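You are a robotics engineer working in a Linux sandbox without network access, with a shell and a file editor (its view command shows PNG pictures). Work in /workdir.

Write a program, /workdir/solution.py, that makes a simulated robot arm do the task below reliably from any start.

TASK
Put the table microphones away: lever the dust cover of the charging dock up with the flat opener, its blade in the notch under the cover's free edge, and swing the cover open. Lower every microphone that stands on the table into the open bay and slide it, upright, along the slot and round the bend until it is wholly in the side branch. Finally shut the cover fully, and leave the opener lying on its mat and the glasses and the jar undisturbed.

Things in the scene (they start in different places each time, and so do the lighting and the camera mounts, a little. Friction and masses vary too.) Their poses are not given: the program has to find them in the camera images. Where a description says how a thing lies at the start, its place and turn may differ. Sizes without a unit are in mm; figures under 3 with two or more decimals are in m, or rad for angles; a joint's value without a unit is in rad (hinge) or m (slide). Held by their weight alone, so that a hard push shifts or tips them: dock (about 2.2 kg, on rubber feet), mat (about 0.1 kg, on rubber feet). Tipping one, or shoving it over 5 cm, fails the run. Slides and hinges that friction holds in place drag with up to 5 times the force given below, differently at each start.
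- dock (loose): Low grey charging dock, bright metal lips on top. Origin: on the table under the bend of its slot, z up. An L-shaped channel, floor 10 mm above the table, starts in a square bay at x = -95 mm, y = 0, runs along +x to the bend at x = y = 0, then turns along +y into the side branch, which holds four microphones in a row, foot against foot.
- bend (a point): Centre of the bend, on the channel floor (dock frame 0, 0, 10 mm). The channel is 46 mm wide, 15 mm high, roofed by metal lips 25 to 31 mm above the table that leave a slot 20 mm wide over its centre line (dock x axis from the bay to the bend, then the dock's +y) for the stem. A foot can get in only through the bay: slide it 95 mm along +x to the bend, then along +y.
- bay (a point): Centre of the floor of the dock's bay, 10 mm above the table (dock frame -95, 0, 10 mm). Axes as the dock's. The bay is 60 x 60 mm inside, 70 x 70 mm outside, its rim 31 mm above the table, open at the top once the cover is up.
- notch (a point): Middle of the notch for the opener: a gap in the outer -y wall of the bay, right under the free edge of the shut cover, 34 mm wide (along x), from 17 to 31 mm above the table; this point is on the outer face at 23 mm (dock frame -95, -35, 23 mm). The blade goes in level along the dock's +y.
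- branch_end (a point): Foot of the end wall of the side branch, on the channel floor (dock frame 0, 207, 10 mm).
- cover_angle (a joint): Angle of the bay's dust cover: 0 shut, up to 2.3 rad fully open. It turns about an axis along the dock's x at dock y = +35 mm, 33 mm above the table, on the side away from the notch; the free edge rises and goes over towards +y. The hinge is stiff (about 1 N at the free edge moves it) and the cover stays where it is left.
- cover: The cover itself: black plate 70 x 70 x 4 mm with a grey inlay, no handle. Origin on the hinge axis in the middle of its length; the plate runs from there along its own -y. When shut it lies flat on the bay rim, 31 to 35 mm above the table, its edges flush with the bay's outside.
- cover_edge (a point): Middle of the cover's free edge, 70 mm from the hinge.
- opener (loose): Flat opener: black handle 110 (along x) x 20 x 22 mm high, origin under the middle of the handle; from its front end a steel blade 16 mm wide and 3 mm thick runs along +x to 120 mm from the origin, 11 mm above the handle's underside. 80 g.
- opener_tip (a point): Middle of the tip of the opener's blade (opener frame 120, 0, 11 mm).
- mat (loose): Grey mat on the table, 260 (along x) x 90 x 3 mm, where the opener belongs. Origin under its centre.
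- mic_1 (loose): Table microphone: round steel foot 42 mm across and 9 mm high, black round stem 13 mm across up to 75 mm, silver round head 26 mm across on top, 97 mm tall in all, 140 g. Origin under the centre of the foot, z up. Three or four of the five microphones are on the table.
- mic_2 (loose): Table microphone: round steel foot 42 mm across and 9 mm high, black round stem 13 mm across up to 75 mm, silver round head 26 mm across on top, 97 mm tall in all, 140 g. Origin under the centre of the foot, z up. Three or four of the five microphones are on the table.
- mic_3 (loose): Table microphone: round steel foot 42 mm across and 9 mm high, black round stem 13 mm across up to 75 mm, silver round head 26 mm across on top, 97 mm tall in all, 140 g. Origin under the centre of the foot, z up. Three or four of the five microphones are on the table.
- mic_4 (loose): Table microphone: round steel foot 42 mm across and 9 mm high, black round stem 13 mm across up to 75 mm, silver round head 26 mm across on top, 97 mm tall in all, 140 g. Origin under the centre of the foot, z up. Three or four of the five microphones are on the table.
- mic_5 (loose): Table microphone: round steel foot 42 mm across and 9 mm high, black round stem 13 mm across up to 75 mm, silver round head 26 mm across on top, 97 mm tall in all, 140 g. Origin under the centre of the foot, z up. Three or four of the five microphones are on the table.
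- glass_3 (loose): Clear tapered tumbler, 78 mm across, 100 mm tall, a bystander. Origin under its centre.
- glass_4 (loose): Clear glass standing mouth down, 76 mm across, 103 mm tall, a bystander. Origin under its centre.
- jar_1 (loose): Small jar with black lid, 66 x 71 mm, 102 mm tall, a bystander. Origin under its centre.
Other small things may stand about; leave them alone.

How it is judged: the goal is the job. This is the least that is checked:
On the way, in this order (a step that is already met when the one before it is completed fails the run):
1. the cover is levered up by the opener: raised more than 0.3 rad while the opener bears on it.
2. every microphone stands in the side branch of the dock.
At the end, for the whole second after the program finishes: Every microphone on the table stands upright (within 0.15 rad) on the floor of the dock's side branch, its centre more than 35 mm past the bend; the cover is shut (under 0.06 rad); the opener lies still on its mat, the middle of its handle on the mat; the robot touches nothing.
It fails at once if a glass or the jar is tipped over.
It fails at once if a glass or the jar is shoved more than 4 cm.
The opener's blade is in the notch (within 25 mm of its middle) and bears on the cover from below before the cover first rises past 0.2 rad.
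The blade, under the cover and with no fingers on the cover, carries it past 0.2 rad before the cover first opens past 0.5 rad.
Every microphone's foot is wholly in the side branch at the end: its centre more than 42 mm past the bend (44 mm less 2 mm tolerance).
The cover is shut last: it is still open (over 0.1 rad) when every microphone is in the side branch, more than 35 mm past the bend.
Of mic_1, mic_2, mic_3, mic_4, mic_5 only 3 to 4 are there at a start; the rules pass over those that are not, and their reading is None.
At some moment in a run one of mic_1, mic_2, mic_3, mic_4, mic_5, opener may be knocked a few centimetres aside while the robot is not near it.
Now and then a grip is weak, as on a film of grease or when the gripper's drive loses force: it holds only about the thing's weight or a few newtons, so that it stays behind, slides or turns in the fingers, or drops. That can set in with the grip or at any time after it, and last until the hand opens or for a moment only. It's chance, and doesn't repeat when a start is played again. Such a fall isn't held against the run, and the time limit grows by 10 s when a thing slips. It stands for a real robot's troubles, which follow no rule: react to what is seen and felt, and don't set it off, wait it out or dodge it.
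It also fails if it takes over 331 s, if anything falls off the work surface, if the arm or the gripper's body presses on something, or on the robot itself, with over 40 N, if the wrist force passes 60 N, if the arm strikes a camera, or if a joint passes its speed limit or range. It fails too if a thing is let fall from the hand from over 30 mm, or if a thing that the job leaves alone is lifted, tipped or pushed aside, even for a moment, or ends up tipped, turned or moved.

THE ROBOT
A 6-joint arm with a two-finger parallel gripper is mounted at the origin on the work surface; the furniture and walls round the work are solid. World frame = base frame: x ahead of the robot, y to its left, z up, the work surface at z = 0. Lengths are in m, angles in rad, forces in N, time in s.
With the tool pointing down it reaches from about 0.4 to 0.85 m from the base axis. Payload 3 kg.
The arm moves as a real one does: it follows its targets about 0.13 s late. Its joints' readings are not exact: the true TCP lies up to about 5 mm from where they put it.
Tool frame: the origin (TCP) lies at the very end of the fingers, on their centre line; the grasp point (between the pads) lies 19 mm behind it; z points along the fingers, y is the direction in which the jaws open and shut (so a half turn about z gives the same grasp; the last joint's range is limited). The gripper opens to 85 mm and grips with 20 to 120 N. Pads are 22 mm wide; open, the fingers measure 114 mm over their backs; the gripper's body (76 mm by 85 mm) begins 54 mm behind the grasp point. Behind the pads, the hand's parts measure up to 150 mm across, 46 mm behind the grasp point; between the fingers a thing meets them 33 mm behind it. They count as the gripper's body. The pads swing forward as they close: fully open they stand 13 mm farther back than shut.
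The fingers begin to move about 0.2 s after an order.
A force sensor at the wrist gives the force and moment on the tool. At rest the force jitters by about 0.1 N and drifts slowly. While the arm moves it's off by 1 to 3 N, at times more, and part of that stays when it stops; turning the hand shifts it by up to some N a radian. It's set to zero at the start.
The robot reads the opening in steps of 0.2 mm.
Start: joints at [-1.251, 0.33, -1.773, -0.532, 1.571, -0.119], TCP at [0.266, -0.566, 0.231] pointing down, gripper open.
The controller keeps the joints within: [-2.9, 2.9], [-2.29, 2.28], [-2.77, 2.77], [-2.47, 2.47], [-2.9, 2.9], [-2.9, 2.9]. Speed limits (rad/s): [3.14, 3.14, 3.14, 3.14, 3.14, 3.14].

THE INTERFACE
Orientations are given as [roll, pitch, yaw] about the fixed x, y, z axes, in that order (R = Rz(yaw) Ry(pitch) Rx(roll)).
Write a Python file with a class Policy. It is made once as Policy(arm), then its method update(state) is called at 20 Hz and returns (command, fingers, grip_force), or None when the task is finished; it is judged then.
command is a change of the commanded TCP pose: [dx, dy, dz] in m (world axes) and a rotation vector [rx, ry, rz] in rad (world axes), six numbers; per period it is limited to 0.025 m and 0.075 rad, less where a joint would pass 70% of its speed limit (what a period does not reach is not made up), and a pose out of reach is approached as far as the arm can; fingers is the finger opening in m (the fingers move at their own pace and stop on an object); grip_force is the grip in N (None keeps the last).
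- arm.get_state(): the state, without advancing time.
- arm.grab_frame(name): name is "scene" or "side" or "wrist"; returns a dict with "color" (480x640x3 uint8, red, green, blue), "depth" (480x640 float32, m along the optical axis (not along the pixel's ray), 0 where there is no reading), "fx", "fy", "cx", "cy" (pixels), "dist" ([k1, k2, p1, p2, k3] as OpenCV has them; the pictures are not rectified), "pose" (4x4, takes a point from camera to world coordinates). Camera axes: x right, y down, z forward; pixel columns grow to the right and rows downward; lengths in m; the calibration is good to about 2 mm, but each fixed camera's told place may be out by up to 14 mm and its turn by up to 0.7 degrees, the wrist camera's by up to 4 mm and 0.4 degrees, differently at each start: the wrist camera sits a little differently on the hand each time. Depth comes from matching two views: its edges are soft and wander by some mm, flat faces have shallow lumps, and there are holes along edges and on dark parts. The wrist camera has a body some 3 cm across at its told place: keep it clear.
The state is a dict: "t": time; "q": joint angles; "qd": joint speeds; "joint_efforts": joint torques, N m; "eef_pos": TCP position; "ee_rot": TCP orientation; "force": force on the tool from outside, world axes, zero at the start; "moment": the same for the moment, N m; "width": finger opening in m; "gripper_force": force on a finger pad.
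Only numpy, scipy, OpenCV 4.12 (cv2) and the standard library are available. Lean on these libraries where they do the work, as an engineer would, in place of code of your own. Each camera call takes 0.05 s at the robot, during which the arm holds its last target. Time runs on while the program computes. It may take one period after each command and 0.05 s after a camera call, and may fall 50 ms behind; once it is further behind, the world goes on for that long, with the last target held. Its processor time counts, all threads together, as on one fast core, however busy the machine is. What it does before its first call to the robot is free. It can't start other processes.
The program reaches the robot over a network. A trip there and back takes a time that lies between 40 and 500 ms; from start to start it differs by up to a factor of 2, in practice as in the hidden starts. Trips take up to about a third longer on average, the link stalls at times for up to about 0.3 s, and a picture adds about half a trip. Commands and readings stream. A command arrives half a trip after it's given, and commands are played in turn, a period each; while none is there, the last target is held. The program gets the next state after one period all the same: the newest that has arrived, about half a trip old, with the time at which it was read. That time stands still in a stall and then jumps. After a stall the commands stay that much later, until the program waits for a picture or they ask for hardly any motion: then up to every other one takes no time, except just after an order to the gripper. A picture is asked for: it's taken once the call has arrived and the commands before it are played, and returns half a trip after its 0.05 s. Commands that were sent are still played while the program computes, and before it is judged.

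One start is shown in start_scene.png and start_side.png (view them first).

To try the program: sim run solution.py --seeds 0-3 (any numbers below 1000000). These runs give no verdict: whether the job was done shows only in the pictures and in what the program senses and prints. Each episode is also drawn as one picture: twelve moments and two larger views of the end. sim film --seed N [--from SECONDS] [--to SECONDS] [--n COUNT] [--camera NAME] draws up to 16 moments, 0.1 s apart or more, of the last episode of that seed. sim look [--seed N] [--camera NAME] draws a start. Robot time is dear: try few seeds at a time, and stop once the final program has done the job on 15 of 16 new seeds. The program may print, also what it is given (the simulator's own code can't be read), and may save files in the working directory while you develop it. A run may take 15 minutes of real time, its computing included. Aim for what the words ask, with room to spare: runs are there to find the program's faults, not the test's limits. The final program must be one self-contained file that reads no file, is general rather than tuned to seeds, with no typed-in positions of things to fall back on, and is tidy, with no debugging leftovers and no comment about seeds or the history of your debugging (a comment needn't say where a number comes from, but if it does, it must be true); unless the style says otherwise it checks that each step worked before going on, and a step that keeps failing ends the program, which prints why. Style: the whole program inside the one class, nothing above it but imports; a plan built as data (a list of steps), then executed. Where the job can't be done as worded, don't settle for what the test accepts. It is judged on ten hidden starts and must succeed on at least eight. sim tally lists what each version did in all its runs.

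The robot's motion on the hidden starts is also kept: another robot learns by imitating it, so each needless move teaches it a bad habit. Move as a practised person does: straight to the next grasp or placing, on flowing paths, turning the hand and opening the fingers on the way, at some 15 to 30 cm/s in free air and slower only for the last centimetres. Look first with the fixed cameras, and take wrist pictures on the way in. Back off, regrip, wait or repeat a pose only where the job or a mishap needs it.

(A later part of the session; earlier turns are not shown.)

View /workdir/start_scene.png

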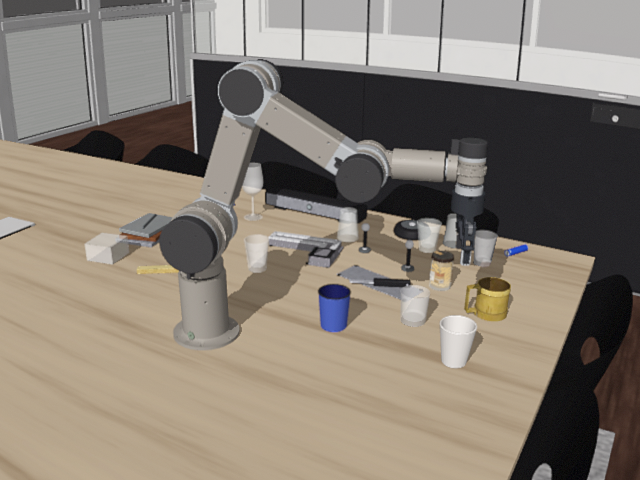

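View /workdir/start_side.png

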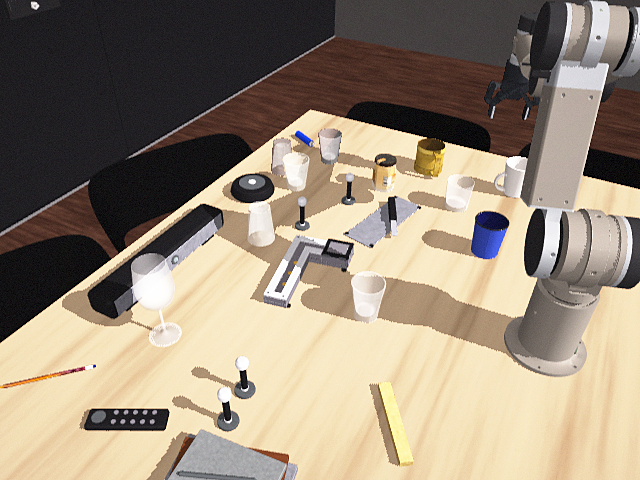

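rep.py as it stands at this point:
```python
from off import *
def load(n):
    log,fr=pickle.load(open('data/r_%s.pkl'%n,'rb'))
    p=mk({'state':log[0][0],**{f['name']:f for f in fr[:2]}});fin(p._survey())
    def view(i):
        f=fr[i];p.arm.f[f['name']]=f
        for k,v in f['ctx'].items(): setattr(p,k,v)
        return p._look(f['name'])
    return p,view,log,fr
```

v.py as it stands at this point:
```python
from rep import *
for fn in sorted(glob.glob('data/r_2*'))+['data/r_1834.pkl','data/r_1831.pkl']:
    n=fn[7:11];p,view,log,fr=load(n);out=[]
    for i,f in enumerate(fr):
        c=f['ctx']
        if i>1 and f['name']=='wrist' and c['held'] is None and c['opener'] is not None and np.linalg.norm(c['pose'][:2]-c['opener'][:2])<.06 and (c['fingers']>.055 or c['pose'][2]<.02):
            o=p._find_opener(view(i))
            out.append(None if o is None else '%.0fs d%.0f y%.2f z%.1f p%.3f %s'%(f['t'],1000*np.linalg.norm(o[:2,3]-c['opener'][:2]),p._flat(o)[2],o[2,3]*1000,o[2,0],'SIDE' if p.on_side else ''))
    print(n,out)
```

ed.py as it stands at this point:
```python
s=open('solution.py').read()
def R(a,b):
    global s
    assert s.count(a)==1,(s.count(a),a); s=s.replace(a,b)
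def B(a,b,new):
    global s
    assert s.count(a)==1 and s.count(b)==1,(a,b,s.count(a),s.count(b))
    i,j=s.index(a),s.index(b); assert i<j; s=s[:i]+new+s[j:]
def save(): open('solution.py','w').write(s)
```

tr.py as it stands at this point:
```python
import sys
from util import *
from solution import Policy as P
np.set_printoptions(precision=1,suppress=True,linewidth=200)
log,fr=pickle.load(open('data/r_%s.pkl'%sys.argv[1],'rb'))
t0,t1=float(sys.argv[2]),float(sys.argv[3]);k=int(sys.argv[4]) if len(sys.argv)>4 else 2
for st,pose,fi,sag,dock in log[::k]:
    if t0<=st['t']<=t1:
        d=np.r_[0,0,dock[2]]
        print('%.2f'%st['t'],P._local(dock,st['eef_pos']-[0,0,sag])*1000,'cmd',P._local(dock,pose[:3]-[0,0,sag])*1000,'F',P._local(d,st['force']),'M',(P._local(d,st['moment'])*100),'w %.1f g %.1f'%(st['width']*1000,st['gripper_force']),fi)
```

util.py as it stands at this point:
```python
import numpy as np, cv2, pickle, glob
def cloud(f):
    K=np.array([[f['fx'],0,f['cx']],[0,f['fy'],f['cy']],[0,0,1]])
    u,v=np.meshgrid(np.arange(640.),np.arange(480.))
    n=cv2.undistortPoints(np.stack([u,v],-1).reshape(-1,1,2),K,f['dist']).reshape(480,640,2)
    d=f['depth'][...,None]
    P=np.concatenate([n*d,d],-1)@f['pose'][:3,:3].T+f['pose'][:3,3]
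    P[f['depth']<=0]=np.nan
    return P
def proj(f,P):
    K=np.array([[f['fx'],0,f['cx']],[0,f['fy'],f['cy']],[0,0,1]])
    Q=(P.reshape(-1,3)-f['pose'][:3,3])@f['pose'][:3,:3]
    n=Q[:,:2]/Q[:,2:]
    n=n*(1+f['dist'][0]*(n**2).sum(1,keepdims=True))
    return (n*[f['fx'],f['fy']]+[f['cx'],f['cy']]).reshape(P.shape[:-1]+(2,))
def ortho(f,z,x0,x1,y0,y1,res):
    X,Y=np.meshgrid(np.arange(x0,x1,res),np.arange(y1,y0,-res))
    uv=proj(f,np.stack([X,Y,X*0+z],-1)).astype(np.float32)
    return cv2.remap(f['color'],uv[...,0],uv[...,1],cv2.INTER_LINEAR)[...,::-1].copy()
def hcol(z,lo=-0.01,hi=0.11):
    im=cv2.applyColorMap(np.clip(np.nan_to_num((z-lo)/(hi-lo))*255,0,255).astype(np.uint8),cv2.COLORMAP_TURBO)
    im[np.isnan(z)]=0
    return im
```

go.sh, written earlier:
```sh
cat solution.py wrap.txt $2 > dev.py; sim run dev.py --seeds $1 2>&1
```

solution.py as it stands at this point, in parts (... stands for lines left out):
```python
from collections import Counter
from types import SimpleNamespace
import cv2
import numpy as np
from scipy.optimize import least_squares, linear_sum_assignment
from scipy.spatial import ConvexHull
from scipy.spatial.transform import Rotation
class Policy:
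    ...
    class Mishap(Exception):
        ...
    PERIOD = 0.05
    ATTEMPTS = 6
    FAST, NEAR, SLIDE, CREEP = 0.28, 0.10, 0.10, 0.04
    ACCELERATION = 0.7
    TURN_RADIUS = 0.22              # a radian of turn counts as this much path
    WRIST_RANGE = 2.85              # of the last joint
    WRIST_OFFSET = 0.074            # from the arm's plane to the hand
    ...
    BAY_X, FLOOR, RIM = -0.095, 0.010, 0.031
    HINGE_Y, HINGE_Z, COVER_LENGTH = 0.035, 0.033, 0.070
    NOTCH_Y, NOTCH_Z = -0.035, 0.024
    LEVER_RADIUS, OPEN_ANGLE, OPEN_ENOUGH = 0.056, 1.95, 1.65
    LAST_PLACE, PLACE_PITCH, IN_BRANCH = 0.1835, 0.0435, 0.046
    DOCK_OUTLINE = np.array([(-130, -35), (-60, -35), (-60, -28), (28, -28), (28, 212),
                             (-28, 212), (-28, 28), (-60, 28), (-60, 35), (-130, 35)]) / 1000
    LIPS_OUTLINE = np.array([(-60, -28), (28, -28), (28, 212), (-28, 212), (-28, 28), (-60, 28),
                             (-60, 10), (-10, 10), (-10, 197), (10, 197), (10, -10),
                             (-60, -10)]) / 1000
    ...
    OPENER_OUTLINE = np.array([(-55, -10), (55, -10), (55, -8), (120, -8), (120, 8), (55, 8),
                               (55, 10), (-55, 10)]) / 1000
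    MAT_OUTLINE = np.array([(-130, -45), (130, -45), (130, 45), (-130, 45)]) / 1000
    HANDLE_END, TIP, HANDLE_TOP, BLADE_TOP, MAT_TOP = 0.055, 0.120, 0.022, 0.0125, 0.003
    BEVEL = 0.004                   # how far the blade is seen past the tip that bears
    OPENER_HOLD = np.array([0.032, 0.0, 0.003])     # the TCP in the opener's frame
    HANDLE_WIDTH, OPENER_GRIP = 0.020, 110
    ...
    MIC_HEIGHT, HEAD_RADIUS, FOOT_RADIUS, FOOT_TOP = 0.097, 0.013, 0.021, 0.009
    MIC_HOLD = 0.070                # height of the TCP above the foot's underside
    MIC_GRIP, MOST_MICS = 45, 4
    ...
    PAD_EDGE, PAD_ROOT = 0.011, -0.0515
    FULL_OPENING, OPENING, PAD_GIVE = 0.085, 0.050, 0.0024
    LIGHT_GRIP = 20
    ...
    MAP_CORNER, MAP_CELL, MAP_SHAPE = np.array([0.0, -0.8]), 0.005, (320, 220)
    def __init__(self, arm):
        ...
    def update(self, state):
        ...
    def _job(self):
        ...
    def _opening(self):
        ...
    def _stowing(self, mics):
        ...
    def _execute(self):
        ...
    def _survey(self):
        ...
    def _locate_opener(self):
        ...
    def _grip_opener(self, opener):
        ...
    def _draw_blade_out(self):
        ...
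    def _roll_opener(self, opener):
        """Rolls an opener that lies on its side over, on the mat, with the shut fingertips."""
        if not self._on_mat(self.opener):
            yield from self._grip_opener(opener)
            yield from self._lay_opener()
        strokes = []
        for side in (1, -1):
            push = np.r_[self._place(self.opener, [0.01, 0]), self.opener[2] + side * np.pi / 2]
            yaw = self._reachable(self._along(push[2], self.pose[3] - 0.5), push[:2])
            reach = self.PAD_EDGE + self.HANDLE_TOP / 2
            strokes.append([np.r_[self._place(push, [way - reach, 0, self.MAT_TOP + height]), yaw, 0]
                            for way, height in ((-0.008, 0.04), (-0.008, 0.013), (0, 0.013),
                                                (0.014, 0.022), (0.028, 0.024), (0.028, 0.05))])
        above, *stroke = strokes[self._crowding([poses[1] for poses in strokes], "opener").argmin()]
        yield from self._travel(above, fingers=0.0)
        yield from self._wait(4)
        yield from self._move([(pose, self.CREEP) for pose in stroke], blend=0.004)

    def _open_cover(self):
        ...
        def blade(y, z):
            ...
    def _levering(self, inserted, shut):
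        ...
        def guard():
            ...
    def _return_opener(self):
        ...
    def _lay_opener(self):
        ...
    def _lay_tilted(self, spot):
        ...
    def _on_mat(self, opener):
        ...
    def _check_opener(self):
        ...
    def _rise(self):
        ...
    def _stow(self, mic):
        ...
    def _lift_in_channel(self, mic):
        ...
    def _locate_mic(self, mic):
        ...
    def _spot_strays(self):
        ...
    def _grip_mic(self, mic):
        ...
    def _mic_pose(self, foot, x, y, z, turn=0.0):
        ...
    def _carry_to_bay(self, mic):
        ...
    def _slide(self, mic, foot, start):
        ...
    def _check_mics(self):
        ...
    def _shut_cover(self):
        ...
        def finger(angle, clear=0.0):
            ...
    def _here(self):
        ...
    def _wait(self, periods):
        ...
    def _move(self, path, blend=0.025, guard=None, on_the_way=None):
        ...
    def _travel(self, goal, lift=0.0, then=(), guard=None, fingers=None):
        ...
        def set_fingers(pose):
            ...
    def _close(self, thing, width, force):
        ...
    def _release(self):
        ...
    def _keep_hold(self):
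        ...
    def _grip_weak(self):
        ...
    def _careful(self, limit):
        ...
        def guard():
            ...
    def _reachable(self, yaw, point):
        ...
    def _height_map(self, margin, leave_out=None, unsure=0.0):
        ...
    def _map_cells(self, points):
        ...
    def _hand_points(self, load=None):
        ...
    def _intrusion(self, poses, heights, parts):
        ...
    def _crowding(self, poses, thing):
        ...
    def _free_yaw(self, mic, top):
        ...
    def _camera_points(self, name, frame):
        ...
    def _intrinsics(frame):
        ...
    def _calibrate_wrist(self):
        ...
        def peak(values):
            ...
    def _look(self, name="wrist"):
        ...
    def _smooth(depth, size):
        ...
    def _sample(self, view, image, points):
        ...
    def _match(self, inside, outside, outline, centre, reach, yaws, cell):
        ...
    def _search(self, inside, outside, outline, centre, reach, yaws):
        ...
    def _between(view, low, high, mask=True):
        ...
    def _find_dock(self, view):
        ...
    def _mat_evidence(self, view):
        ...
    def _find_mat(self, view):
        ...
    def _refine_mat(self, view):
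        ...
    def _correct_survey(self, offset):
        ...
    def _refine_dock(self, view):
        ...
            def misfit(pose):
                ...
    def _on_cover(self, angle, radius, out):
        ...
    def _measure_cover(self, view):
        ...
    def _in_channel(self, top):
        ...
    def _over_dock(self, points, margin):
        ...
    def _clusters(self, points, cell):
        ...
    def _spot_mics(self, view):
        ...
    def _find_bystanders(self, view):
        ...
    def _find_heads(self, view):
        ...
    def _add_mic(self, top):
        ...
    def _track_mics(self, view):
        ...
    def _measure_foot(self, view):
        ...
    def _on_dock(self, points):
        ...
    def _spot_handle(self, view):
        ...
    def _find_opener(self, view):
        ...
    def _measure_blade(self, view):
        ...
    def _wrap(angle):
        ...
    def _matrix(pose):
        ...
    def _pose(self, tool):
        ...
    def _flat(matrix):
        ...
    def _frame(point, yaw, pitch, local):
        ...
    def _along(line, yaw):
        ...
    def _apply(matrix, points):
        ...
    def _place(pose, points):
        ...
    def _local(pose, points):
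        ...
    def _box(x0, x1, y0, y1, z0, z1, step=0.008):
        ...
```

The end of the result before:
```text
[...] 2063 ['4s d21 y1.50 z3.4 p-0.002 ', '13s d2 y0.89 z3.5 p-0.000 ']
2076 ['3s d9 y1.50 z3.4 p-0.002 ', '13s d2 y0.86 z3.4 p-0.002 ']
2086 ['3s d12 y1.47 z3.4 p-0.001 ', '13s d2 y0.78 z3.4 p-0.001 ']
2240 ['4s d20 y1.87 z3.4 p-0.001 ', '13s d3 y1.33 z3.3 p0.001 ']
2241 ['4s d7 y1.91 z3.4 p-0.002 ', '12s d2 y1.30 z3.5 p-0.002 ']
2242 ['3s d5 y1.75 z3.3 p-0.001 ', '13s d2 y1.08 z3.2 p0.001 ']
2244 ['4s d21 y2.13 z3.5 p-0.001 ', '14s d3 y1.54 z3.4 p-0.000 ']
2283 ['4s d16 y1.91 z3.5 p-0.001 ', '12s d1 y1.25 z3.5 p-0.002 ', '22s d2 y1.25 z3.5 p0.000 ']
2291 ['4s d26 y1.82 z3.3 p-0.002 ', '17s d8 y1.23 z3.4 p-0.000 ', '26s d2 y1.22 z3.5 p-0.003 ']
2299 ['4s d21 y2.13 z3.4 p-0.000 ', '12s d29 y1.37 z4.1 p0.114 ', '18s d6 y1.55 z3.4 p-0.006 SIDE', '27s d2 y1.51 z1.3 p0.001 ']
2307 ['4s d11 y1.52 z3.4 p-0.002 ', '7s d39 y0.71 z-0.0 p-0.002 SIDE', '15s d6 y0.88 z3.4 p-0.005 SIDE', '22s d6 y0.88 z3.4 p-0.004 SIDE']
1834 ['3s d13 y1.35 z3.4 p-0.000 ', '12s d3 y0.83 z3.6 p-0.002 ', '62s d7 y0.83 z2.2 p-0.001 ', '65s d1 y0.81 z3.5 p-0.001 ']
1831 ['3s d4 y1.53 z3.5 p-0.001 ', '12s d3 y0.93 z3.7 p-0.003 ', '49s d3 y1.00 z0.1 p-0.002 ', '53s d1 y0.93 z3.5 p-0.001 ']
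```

```bash
cd /workdir; cat > v.py <<'E'
from rep import *
import sys
ims=[]
def tr(fr_,ev,arg):
    if fr_.f_code.co_name=='_find_opener':
        def loc(f,e,a):
            if e=='return':
                L=f.f_locals;print(np.round(min(L['fits']),4),L['plain_error'],L['last']-L['first'])
                im=np.zeros((420,600,3),np.uint8)
                for a,b,z in p._local(L['line'],L['raised']):
                    if abs(b)<.02: 
                        cv2.circle(im,(int(300+a*2500),int(250-z*6000)),0,(0,0,255) if abs(abs(b)-.0048)<.0015 else (120,120,120));cv2.circle(im,(int(300+a*2500),int(340+b*4000)),0,(255,255,255))
                ims.append(im)
            return loc
        return loc
for n,t in((2299,4),(2299,12),(2299,18),(2299,27),(2307,7.4),(2015,12)):
    p,view,log,fr=load(n);v=view(int(np.argmin([abs(f['t']-t) for f in fr])));sys.settrace(tr);p._find_opener(v);sys.settrace(None)
cv2.imwrite('a.png',np.vstack([np.hstack(ims[:3]),np.hstack(ims[3:])]))
E
python3 v.py
```

View /workdir/a.png

```text
[ 0.0007  1.      0.024  -0.0001  0.0254] 0.00198966029473531 0.1684319424335328
[0.0009 1.     0.016  0.1144 0.0322] 0.0016611054574517743 0.1279580528215817
[0.0014 1.     0.02   0.0405 0.0255] 0.0006207555601723995 0.10215560856394655
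[0.0008 1.     0.001  0.001  0.0234] 0.001406229749520327 0.05952220897965637
[0.0015 1.     0.012  0.0477 0.0224] 0.0005783584355054976 0.1013274405502856
[ 0.0005  1.      0.014  -0.0015  0.0254] 0.0019028893016532534 0.13110223203644417
```

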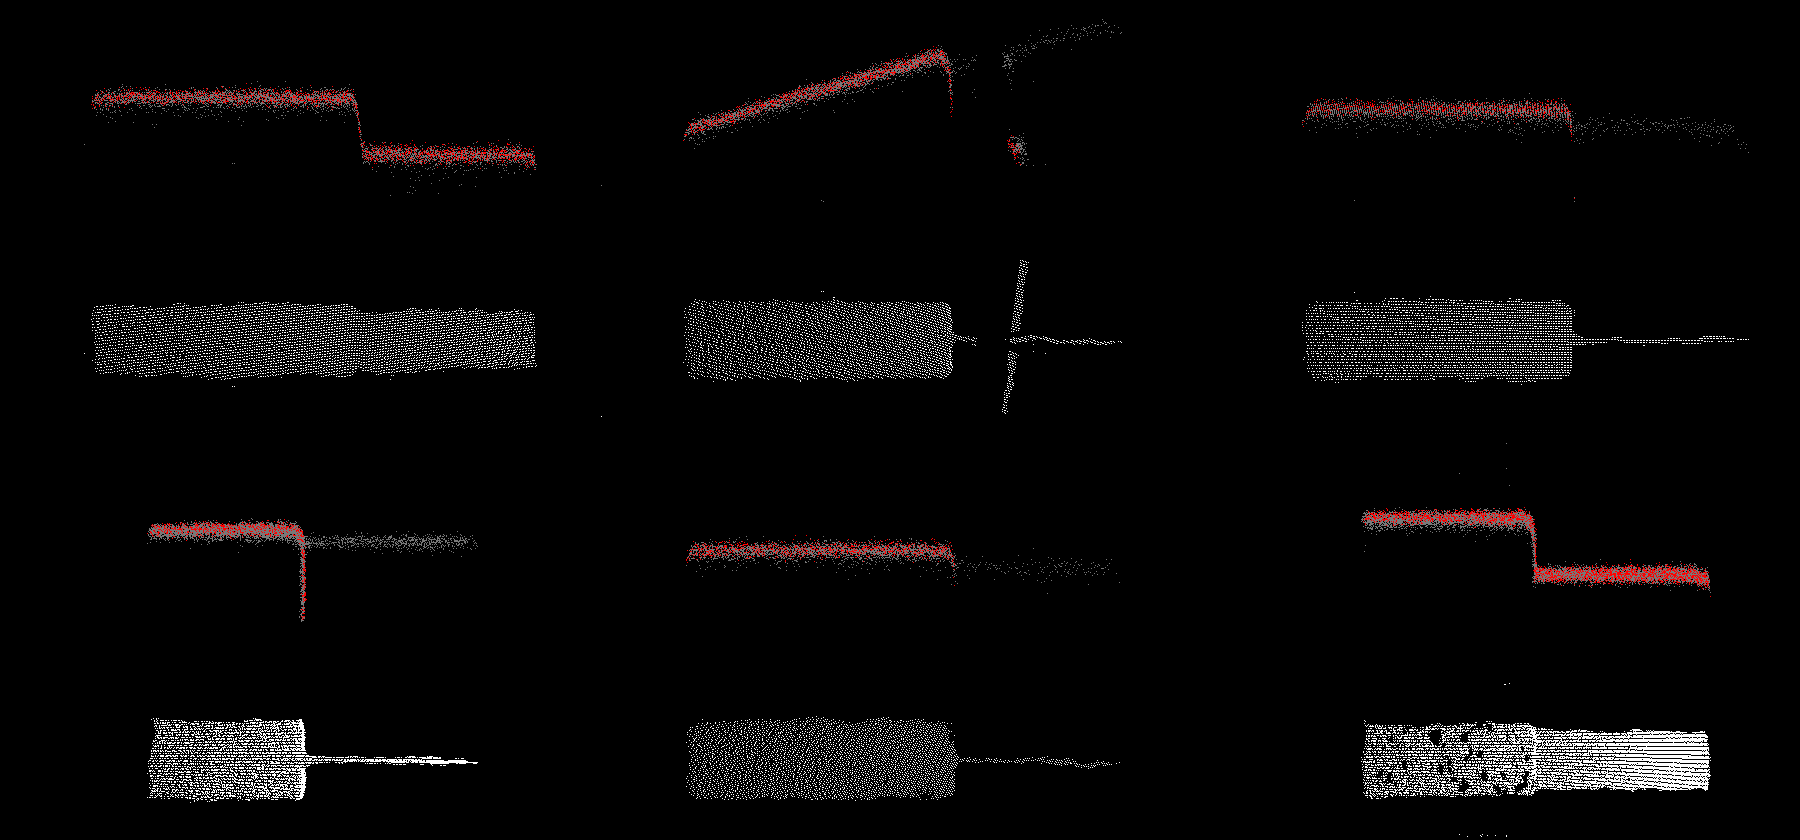

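```bash
cd /workdir; python3 - <<'E'
from ed import *
B("        # Beside its centre line a flat","        top = self.HANDLE_WIDTH if self.on_side",'''        # Beside its centre line a flat opener steps down from the handle to the blade.
        def fit(sign, shoulder):
            ahead = sign * along - shoulder
            tops = z + (self.HANDLE_TOP - self.BLADE_TOP) * (ahead > 0)
            slope = np.cov(ahead, tops, bias=True)[0, 1] / ahead.var()
            height = np.median(tops - slope * ahead)
            errors = np.minimum(np.abs(tops - slope * ahead - height), 0.004)
            errors[(ahead > 0.07) | (ahead < -0.115)] = 0.004
            return errors, sign, shoulder, slope, height

        errors, sign, shoulder, slope, height = min(
            (fit(sign, shoulder) for sign in (1, -1) for shoulder in np.arange(-0.03, 0.07, 0.001)),
            key=lambda result: result[0].mean())
        if errors.mean() > 0.0015:
            return None

        # On its side only the handle shows there, and the blade is a faint line beyond one end.
        self.on_side = (sign * along[errors < 0.002] > shoulder + 0.008).mean() < 0.05
        if self.on_side:
            handle = (errors < 0.002) & (sign * along < shoulder)
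            top_line = np.polyfit(along[handle], z[handle], 1)
            first, last = np.percentile(along[handle], [1, 99])
            along, across, _ = self._local(line, faint).T
            along = along[np.abs(across) < 0.005]
            before = (np.abs(along - (first - 0.04)) < 0.025).sum()
            beyond = (np.abs(along - (last + 0.04)) < 0.025).sum()
            sign, shoulder = (1, last) if beyond >= before else (-1, -first)
            slope, height = sign * top_line[0], np.polyval(top_line, sign * shoulder)
''')
save()
E
cat > v.py <<'E'
from rep import *
for n in (2015,2020,2022,2291,2299,2307):
    p,view,log,fr=load(n);out=[]
    for i,f in enumerate(fr):
        c=f['ctx']
        if i>1 and f['name']=='wrist' and c['held'] is None and c['opener'] is not None and np.linalg.norm(c['pose'][:2]-c['opener'][:2])<.06 and (c['fingers']>.055 or c['pose'][2]<.02):
            o=p._find_opener(view(i))
            out.append(None if o is None else '%.0fs d%.0f y%.2f z%.1f p%.3f %s'%(f['t'],1000*np.linalg.norm(o[:2,3]-c['opener'][:2]),p._flat(o)[2],o[2,3]*1000,o[2,0],'SIDE' if p.on_side else ''))
    print(n,out)
E
python3 v.py; rm -f qd/*; touch q/1H q/2H q/3C q/4F; bash go.sh 20-23 inject.txt | grep -v -E "done: (survey)|drawn"
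```

```text
2015 ['4s d12 y1.74 z3.5 p-0.002 ', '12s d3 y1.05 z3.5 p-0.001 ']
2020 ['3s d19 y1.64 z3.4 p-0.000 ', '13s d3 y1.07 z3.3 p-0.000 ', '52s d3 y1.14 z3.4 p-0.001 ', '55s d0 y1.08 z3.4 p-0.001 ']
2022 ['4s d15 y2.03 z3.5 p-0.003 ', '13s d3 y1.51 z3.4 p-0.001 ', '54s d5 y1.59 z0.0 p-0.001 ', '58s d1 y1.53 z3.5 p-0.002 ']
2291 ['4s d26 y1.82 z3.3 p-0.002 ', '17s d8 y1.23 z3.4 p-0.000 ', '26s d2 y1.22 z3.5 p-0.003 ']
2299 ['4s d21 y2.13 z3.4 p-0.000 ', '12s d30 y1.37 z5.9 p0.121 SIDE', '18s d11 y1.55 z3.5 p-0.003 SIDE', '27s d3 y1.51 z3.5 p-0.007 SIDE']
2307 ['4s d11 y1.52 z3.4 p-0.002 ', '7s d42 y0.71 z-0.0 p-0.000 SIDE', '15s d3 y0.88 z3.5 p-0.003 SIDE', '22s d2 y0.88 z3.5 p-0.002 SIDE']
seed 20: ran (18.41 s, 0.07 s of it while the program computed)
  peaks (forces smoothed over 0.04 s; joint_speed as a share of its limit): {'wrist_N': 9.54, 'joint_speed': 0.32}
  printed:
    MODE H
       handle [-0.0332 -0.0082]
       inject at 6.8333 -0.13990979966398237 -0.19677069476946726 0.08187915185881255
       dock d [-16.   -3.2 -35.1]
       hold [-0.0089  0.      0.021 ] -0.813 False
      7.4 s  could not lever the cover open: the grip on the opener gave way
      7.7 s  could not lever the cover open: it slipped out of the fingers
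       hold [-0.0321  0.      0.0026] 0.007 True
       cover True 1.939
       hold [-0.0345  0.      0.0027] 0.005 True
     14.5 s  done: lever the cover open
     16.8 s  done: lay the opener on its mat
    The job is done.
    /workdir/data/r_2505.pkl
seed 21: ran (36.09 s, 0.08 s of it while the program computed)
  peaks (forces smoothed over 0.04 s; joint_speed as a share of its limit): {'wrist_N': 14.41, 'joint_speed': 0.39}
  printed:
    MODE H
       handle [-0.0254  0.0022]
       inject at 6.2 -0.09325270903905893 -0.15644189836591296 0.0862953389731293
       dock d [10.4  1.2  1.9]
       hold [-0.0089  0.      0.021 ] -0.813 False
      6.6 s  could not lever the cover open: the grip on the opener gave way
      6.9 s  could not lever the cover open: it slipped out of the fingers
     16.1 s  could not lever the cover open: the opener lay on its side
       cover False 0.005
     22.3 s  could not lever the cover open: the opener lay on its side
       cover False 0.005
     28.5 s  could not lever the cover open: the opener lay on its side
       cover False 0.005
     34.7 s  could not lever the cover open: the opener lay on its side
    Giving up: could not lever the cover open in 6 attempts.
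    /workdir/data/r_2507.pkl
seed 22: ran (21.7 s, 0.08 s of it while the program computed)
  peaks (forces smoothed over 0.04 s; joint_speed as a share of its limit): {'wrist_N': 9.37, 'joint_speed': 0.3}
  printed:
    MODE F
       handle [-0.0597 -0.0065]
       dock d [-0.6  7.7 19.1]
       hold [-0.033   0.      0.0022] 0.001 True
       inject at 9.9583 -0.09500000000000004 -0.0748359244979933 0.07289516181087491
     10.7 s  could not lever the cover open: it slipped out of the fingers
       cover True 1.271
       hold [-0.0298  0.      0.0031] 0.002 True
       cover True 1.938
       hold [-0.0326  0.      0.0032] -0.0 True
     18.2 s  done: lever the cover open
     20.2 s  done: lay the opener on its mat
    The job is done.
    /workdir/data/r_2504.pkl
seed 23: ran (31.12 s, 0.09 s of it while the program computed)
  peaks (forces smoothed over 0.04 s; joint_speed as a share of its limit): {'wrist_N': 11.34, 'joint_speed': 0.32}
  printed:
    MODE C
       handle [-0.0289 -0.0055]
       dock d [-8.7  8.6  9. ]
       hold [-0.0319  0.      0.0031] 0.004 True
       cover True 1.954
       hold [-0.0341  0.      0.0032] 0.002 True
     10.8 s  done: lever the cover open
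     13.3 s  done: lay the opener on its mat
       inject at 22.4333 0.00032604533618065874 0.0348064906782021 0.08283169508326452
     24.0 s  could not stow microphone 1: it slipped out of the fingers
       mic 1 moved [-0.015  -0.0827  0.0003]
     29.5 s  done: stow microphone 1
    The job is done.
    /workdir/data/r_2506.pkl
4 run
```

```bash
cd /workdir; python3 tr.py 2507 18.5 22.4 2 | cut -c1-120;  python3 - <<'E'
from util import *
log,fr=pickle.load(open('data/r_2507.pkl','rb'))
ims=[f['color'][...,::-1] for f in fr[-3:]]
cv2.imwrite('a.png',np.hstack(ims))
E
```

View /workdir/a.png

```text
18.50 [-103.5 -265.   137.8] cmd [ -96.9 -264.3  117.7] F [-0.9 -0.3  1. ] M [-0.1 -2.  -0.4] w 41.8 g 0.0 0.0
18.60 [-102.2 -265.6  133.4] cmd [ -94.6 -263.9  110.2] F [-1.6  0.4  0.4] M [ 0.1 -2.  -0.5] w 26.7 g 0.0 0.0
18.70 [-100.7 -266.2  127. ] cmd [ -92.4 -263.4  102.7] F [-1.6  0.1  0.6] M [-0.4 -2.  -0.6] w 11.7 g 0.0 0.0
18.80 [ -98.8 -267.   120.2] cmd [ -90.1 -262.9   95.2] F [-0.6 -0.3 -0.2] M [ 0.1 -2.3  0.7] w 0.2 g 0.0 0.0
18.90 [ -96.8 -267.8  113. ] cmd [ -87.9 -262.5   87.8] F [-1.1 -0.8 -0.5] M [-0.1 -1.3  0.3] w 0.0 g 0.0 0.0
19.00 [ -94.6 -267.9  105.6] cmd [ -85.6 -262.    80.3] F [0.1 0.1 0.3] M [-0.  -1.  -0.6] w 0.0 g 0.0 0.0
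19.10 [ -92.3 -267.6   98.2] cmd [ -83.4 -261.5   72.8] F [-0.4 -0.4 -0.1] M [-0.6 -1.1  0.5] w 0.0 g 0.0 0.0
19.20 [ -90.  -267.1   90.7] cmd [ -81.1 -261.1   65.3] F [-0.   0.6  0.5] M [-0.5 -1.3  0.4] w 0.0 g 0.0 0.0
19.30 [ -87.7 -266.7   83.3] cmd [ -78.9 -260.6   57.9] F [-1.   0.3  0.5] M [-0.1 -1.   1.2] w 0.0 g 0.0 0.0
19.40 [ -85.3 -266.3   75.9] cmd [ -76.9 -260.2   51.4] F [-0.1 -0.3  0.3] M [-0.3  0.  -0.2] w 0.0 g 0.0 0.0
19.50 [ -83.  -265.9   68.4] cmd [ -75.5 -259.9   46.7] F [-0.7  1.1 -0.1] M [0.1 0.1 0.4] w 0.0 g 0.0 0.0
19.60 [ -80.8 -265.5   61.1] cmd [ -74.7 -259.8   43.9] F [-0.9  0.5  0.2] M [-0.3 -0.9  1.1] w 0.0 g 0.0 0.0
19.70 [ -78.9 -265.2   54.8] cmd [ -74.4 -259.7   43. ] F [ 0.4 -0.1  0.3] M [-0.7 -0.6  1. ] w 0.0 g 0.0 0.0
19.80 [ -77.5 -264.9   50.2] cmd [ -74.4 -259.7   43. ] F [ 0.  -0.1  0.7] M [-0.2 -0.8 -0.1] w 0.0 g 0.0 0.0
19.90 [ -76.7 -264.7   47.4] cmd [ -74.4 -259.7   43. ] F [ 0.3  0.3 -0. ] M [-0.4 -0.3  0.8] w 0.0 g 0.0 0.0
20.00 [ -75.8 -264.1   46.1] cmd [ -74.4 -259.7   40.8] F [0.2 0.2 0.4] M [-0.8 -0.5  0.1] w 0.0 g 0.0 0.0
20.10 [ -75.2 -262.8   45.1] cmd [ -74.4 -259.7   36.9] F [-0.1  0.3 -0.3] M [-0.1 -0.7  1.3] w 0.0 g 0.0 0.0
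20.20 [ -74.9 -261.6   43.9] cmd [ -74.4 -259.7   33. ] F [-0.3 -0.1  0.3] M [ 0.4 -0.1  0.7] w 0.0 g 0.0 0.0
20.30 [ -74.6 -260.8   41.3] cmd [ -74.4 -259.7   29.1] F [0.1 0.1 0.5] M [ 0.2 -0.6  1.2] w 0.0 g 0.0 0.0
20.40 [ -74.5 -260.4   37.6] cmd [ -74.4 -259.7   25.2] F [-0.2  0.2  0.1] M [ 0.7 -0.7  0.3] w 0.0 g 0.0 0.0
20.50 [ -74.5 -260.1   33.5] cmd [ -74.4 -259.7   21.2] F [-0.1 -0.1 -0.3] M [-0.7 -0.2  0.2] w 0.0 g 0.0 0.0
20.60 [ -74.4 -260.    29.6] cmd [ -75.  -259.4   17.4] F [ 0.3  0.  -0. ] M [-0.1 -0.5  0.2] w 0.0 g 0.0 0.0
20.70 [ -74.4 -260.    25.7] cmd [ -78.  -257.7   16. ] F [-0.1  0.1 -0.1] M [-0.6 -0.5 -0.3] w 0.0 g 0.0 0.0
20.80 [ -74.4 -260.    21.8] cmd [ -81.4 -255.8   16.6] F [0.3 0.1 0.3] M [-0.2 -1.1 -0. ] w 0.0 g 0.0 0.0
20.90 [ -74.1 -260.    19.3] cmd [ -84.5 -254.1   18.3] F [-0.2 -0.3 -0.2] M [ 0.6  0.6 -0. ] w 0.0 g 0.0 0.0
21.00 [ -74.6 -259.3   19.3] cmd [ -87.4 -252.5   20.4] F [0.5 0.1 0.1] M [-0.8 -2.4 -0. ] w 0.0 g 0.0 0.0
21.10 [ -80.  -256.7   16.4] cmd [ -90.2 -250.9   22.5] F [0.5 0.3 0.3] M [-0.1  0.5 -0.1] w 0.0 g 0.0 0.0
21.20 [ -84.7 -254.3   15.9] cmd [ -93.2 -249.2   24.4] F [ 0.1  0.1 -0.2] M [-0.4 -0.6  0. ] w 0.0 g 0.0 0.0
21.30 [ -87.6 -252.7   18.8] cmd [ -96.5 -247.4   25.5] F [ 0.3  0.2 -0.1] M [-1.9 -3.5  0.4] w 0.0 g 0.1 0.0
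21.40 [ -90.4 -251.2   21.7] cmd [ -99.9 -245.5   26. ] F [-0.5  0.1  0.2] M [-0.6 -1.6  0.8] w 0.0 g 0.0 0.0
21.50 [ -93.3 -249.5   24.1] cmd [-103.3 -243.7   26.7] F [-0.4 -0.2 -0. ] M [-1.  -0.8  0.8] w 0.0 g 0.0 0.0
21.60 [ -96.5 -247.7   25.5] cmd [-105.7 -242.3   29.2] F [-0.4 -0.1  0.1] M [-0.5 -0.6 -0.2] w 0.0 g 0.0 0.0
21.70 [ -99.9 -245.9   26.4] cmd [-105.9 -242.2   33.1] F [-0.7  0.6  0.2] M [-0.1 -0.2  0.5] w 0.0 g 0.0 0.0
21.80 [-103.1 -244.1   27.5] cmd [-105.9 -242.2   37. ] F [-0.3  0.1 -0. ] M [0.4 0.3 0.7] w 0.0 g 0.0 0.0
21.90 [-104.5 -243.1   30.8] cmd [-105.9 -242.2   41. ] F [ 0.2  0.8 -0.4] M [1.1 2.6 0.8] w 0.0 g 0.0 0.0
22.00 [-103.9 -243.3   35.7] cmd [-105.9 -242.2   44.9] F [-0.4  0.2 -0.1] M [-0.7 -0.2 -0.2] w 0.0 g 0.0 0.0
22.10 [-104.8 -242.9   38.8] cmd [-105.9 -242.2   48.8] F [-0.2  0.1  0.1] M [-0.4  0.4  0.2] w 0.0 g 0.0 0.0
22.20 [-105.1 -242.8   42.3] cmd [-105.9 -242.2   52. ] F [-0.4 -0.2  0. ] M [-0.7 -0.4  0.6] w 0.0 g 0.0 0.0
22.30 [-105.4 -242.7   46. ] cmd [-105.9 -242.3   53.3] F [ 0.   0.4 -0.3] M [-0.6 -0.6  0.9] w 0.0 g 0.0 0.060000000000
22.40 [-105.5 -242.6   49.6] cmd [-106.  -242.6   54.9] F [-0.4 -0.2  0.1] M [-1.  -0.9  0.6] w 0.0 g 0.0 0.060000000000
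```

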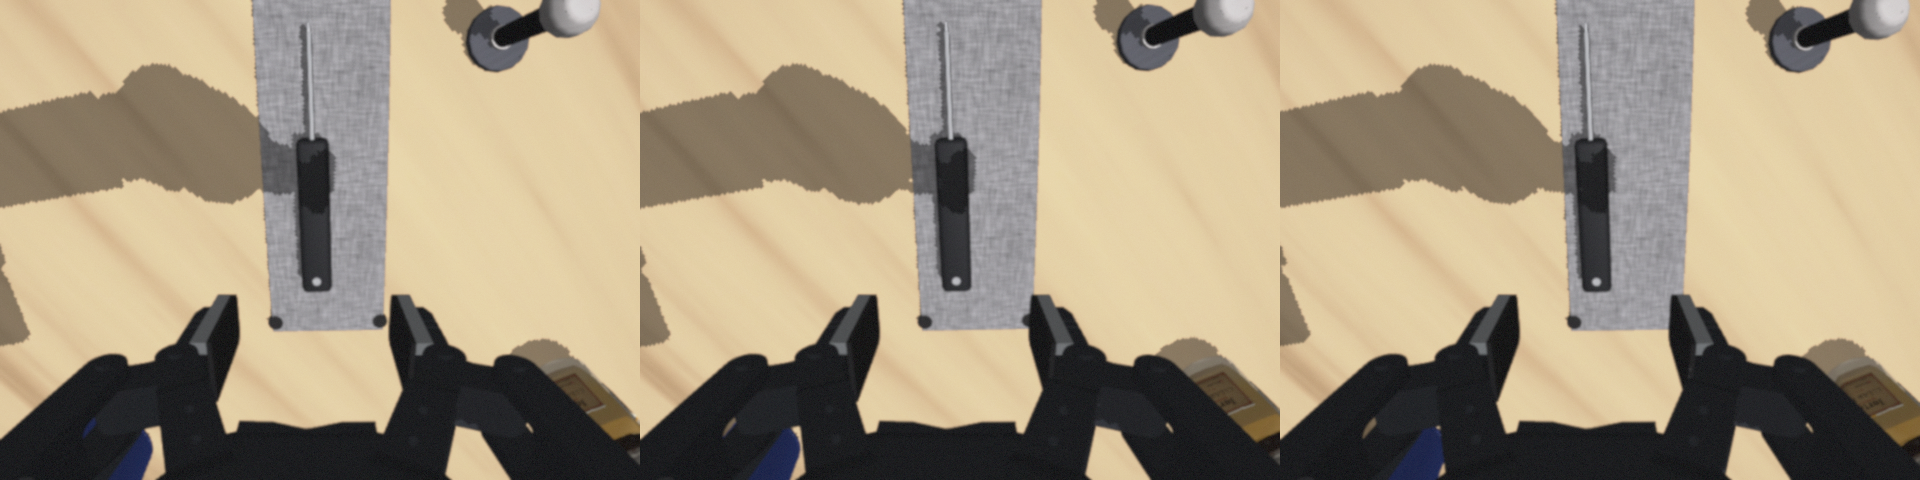

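```bash
cd /workdir; python3 - <<'E'
from ed import *
R("""((-0.008, 0.04), (-0.008, 0.013), (0, 0.013),
                                                (0.014, 0.022), (0.028, 0.024), (0.028, 0.05))""","""((-0.012, 0.04), (-0.012, 0.010), (0, 0.010),
                                                (0.014, 0.016), (0.036, 0.017), (0.030, 0.05))""")
save()
E
sed -i 's/^class Policy(Logged):/class Policy(Logged):\n    ATTEMPTS=4/' inject.txt; touch q/1H;  bash go.sh 21 inject.txt | grep -v -E "done: (survey)|drawn"; sim film --seed 21 --from 13.5 --to 16.5 --n 12 --camera wrist
```

```text
seed 21: ran (27.97 s, 0.07 s of it while the program computed)
  peaks (forces smoothed over 0.04 s; joint_speed as a share of its limit): {'wrist_N': 14.75, 'joint_speed': 0.39}
  printed:
    MODE H
       handle [-0.0254  0.0022]
       inject at 6.2 -0.09325695873917597 -0.15643831299877 0.08618721039066816
       dock d [10.3  1.3  0.2]
       hold [-0.0089  0.      0.021 ] -0.813 False
      6.6 s  could not lever the cover open: the grip on the opener gave way
      6.9 s  could not lever the cover open: it slipped out of the fingers
     16.5 s  could not lever the cover open: the opener lay on its side
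       cover False 0.005
     26.6 s  could not lever the cover open: the opener lay on its side
    Giving up: could not lever the cover open in 4 attempts.
    /workdir/data/r_2620.pkl
1 run
picture: /workdir/pics/part_3_21.png
```

View /workdir/pics/part_3_21.png

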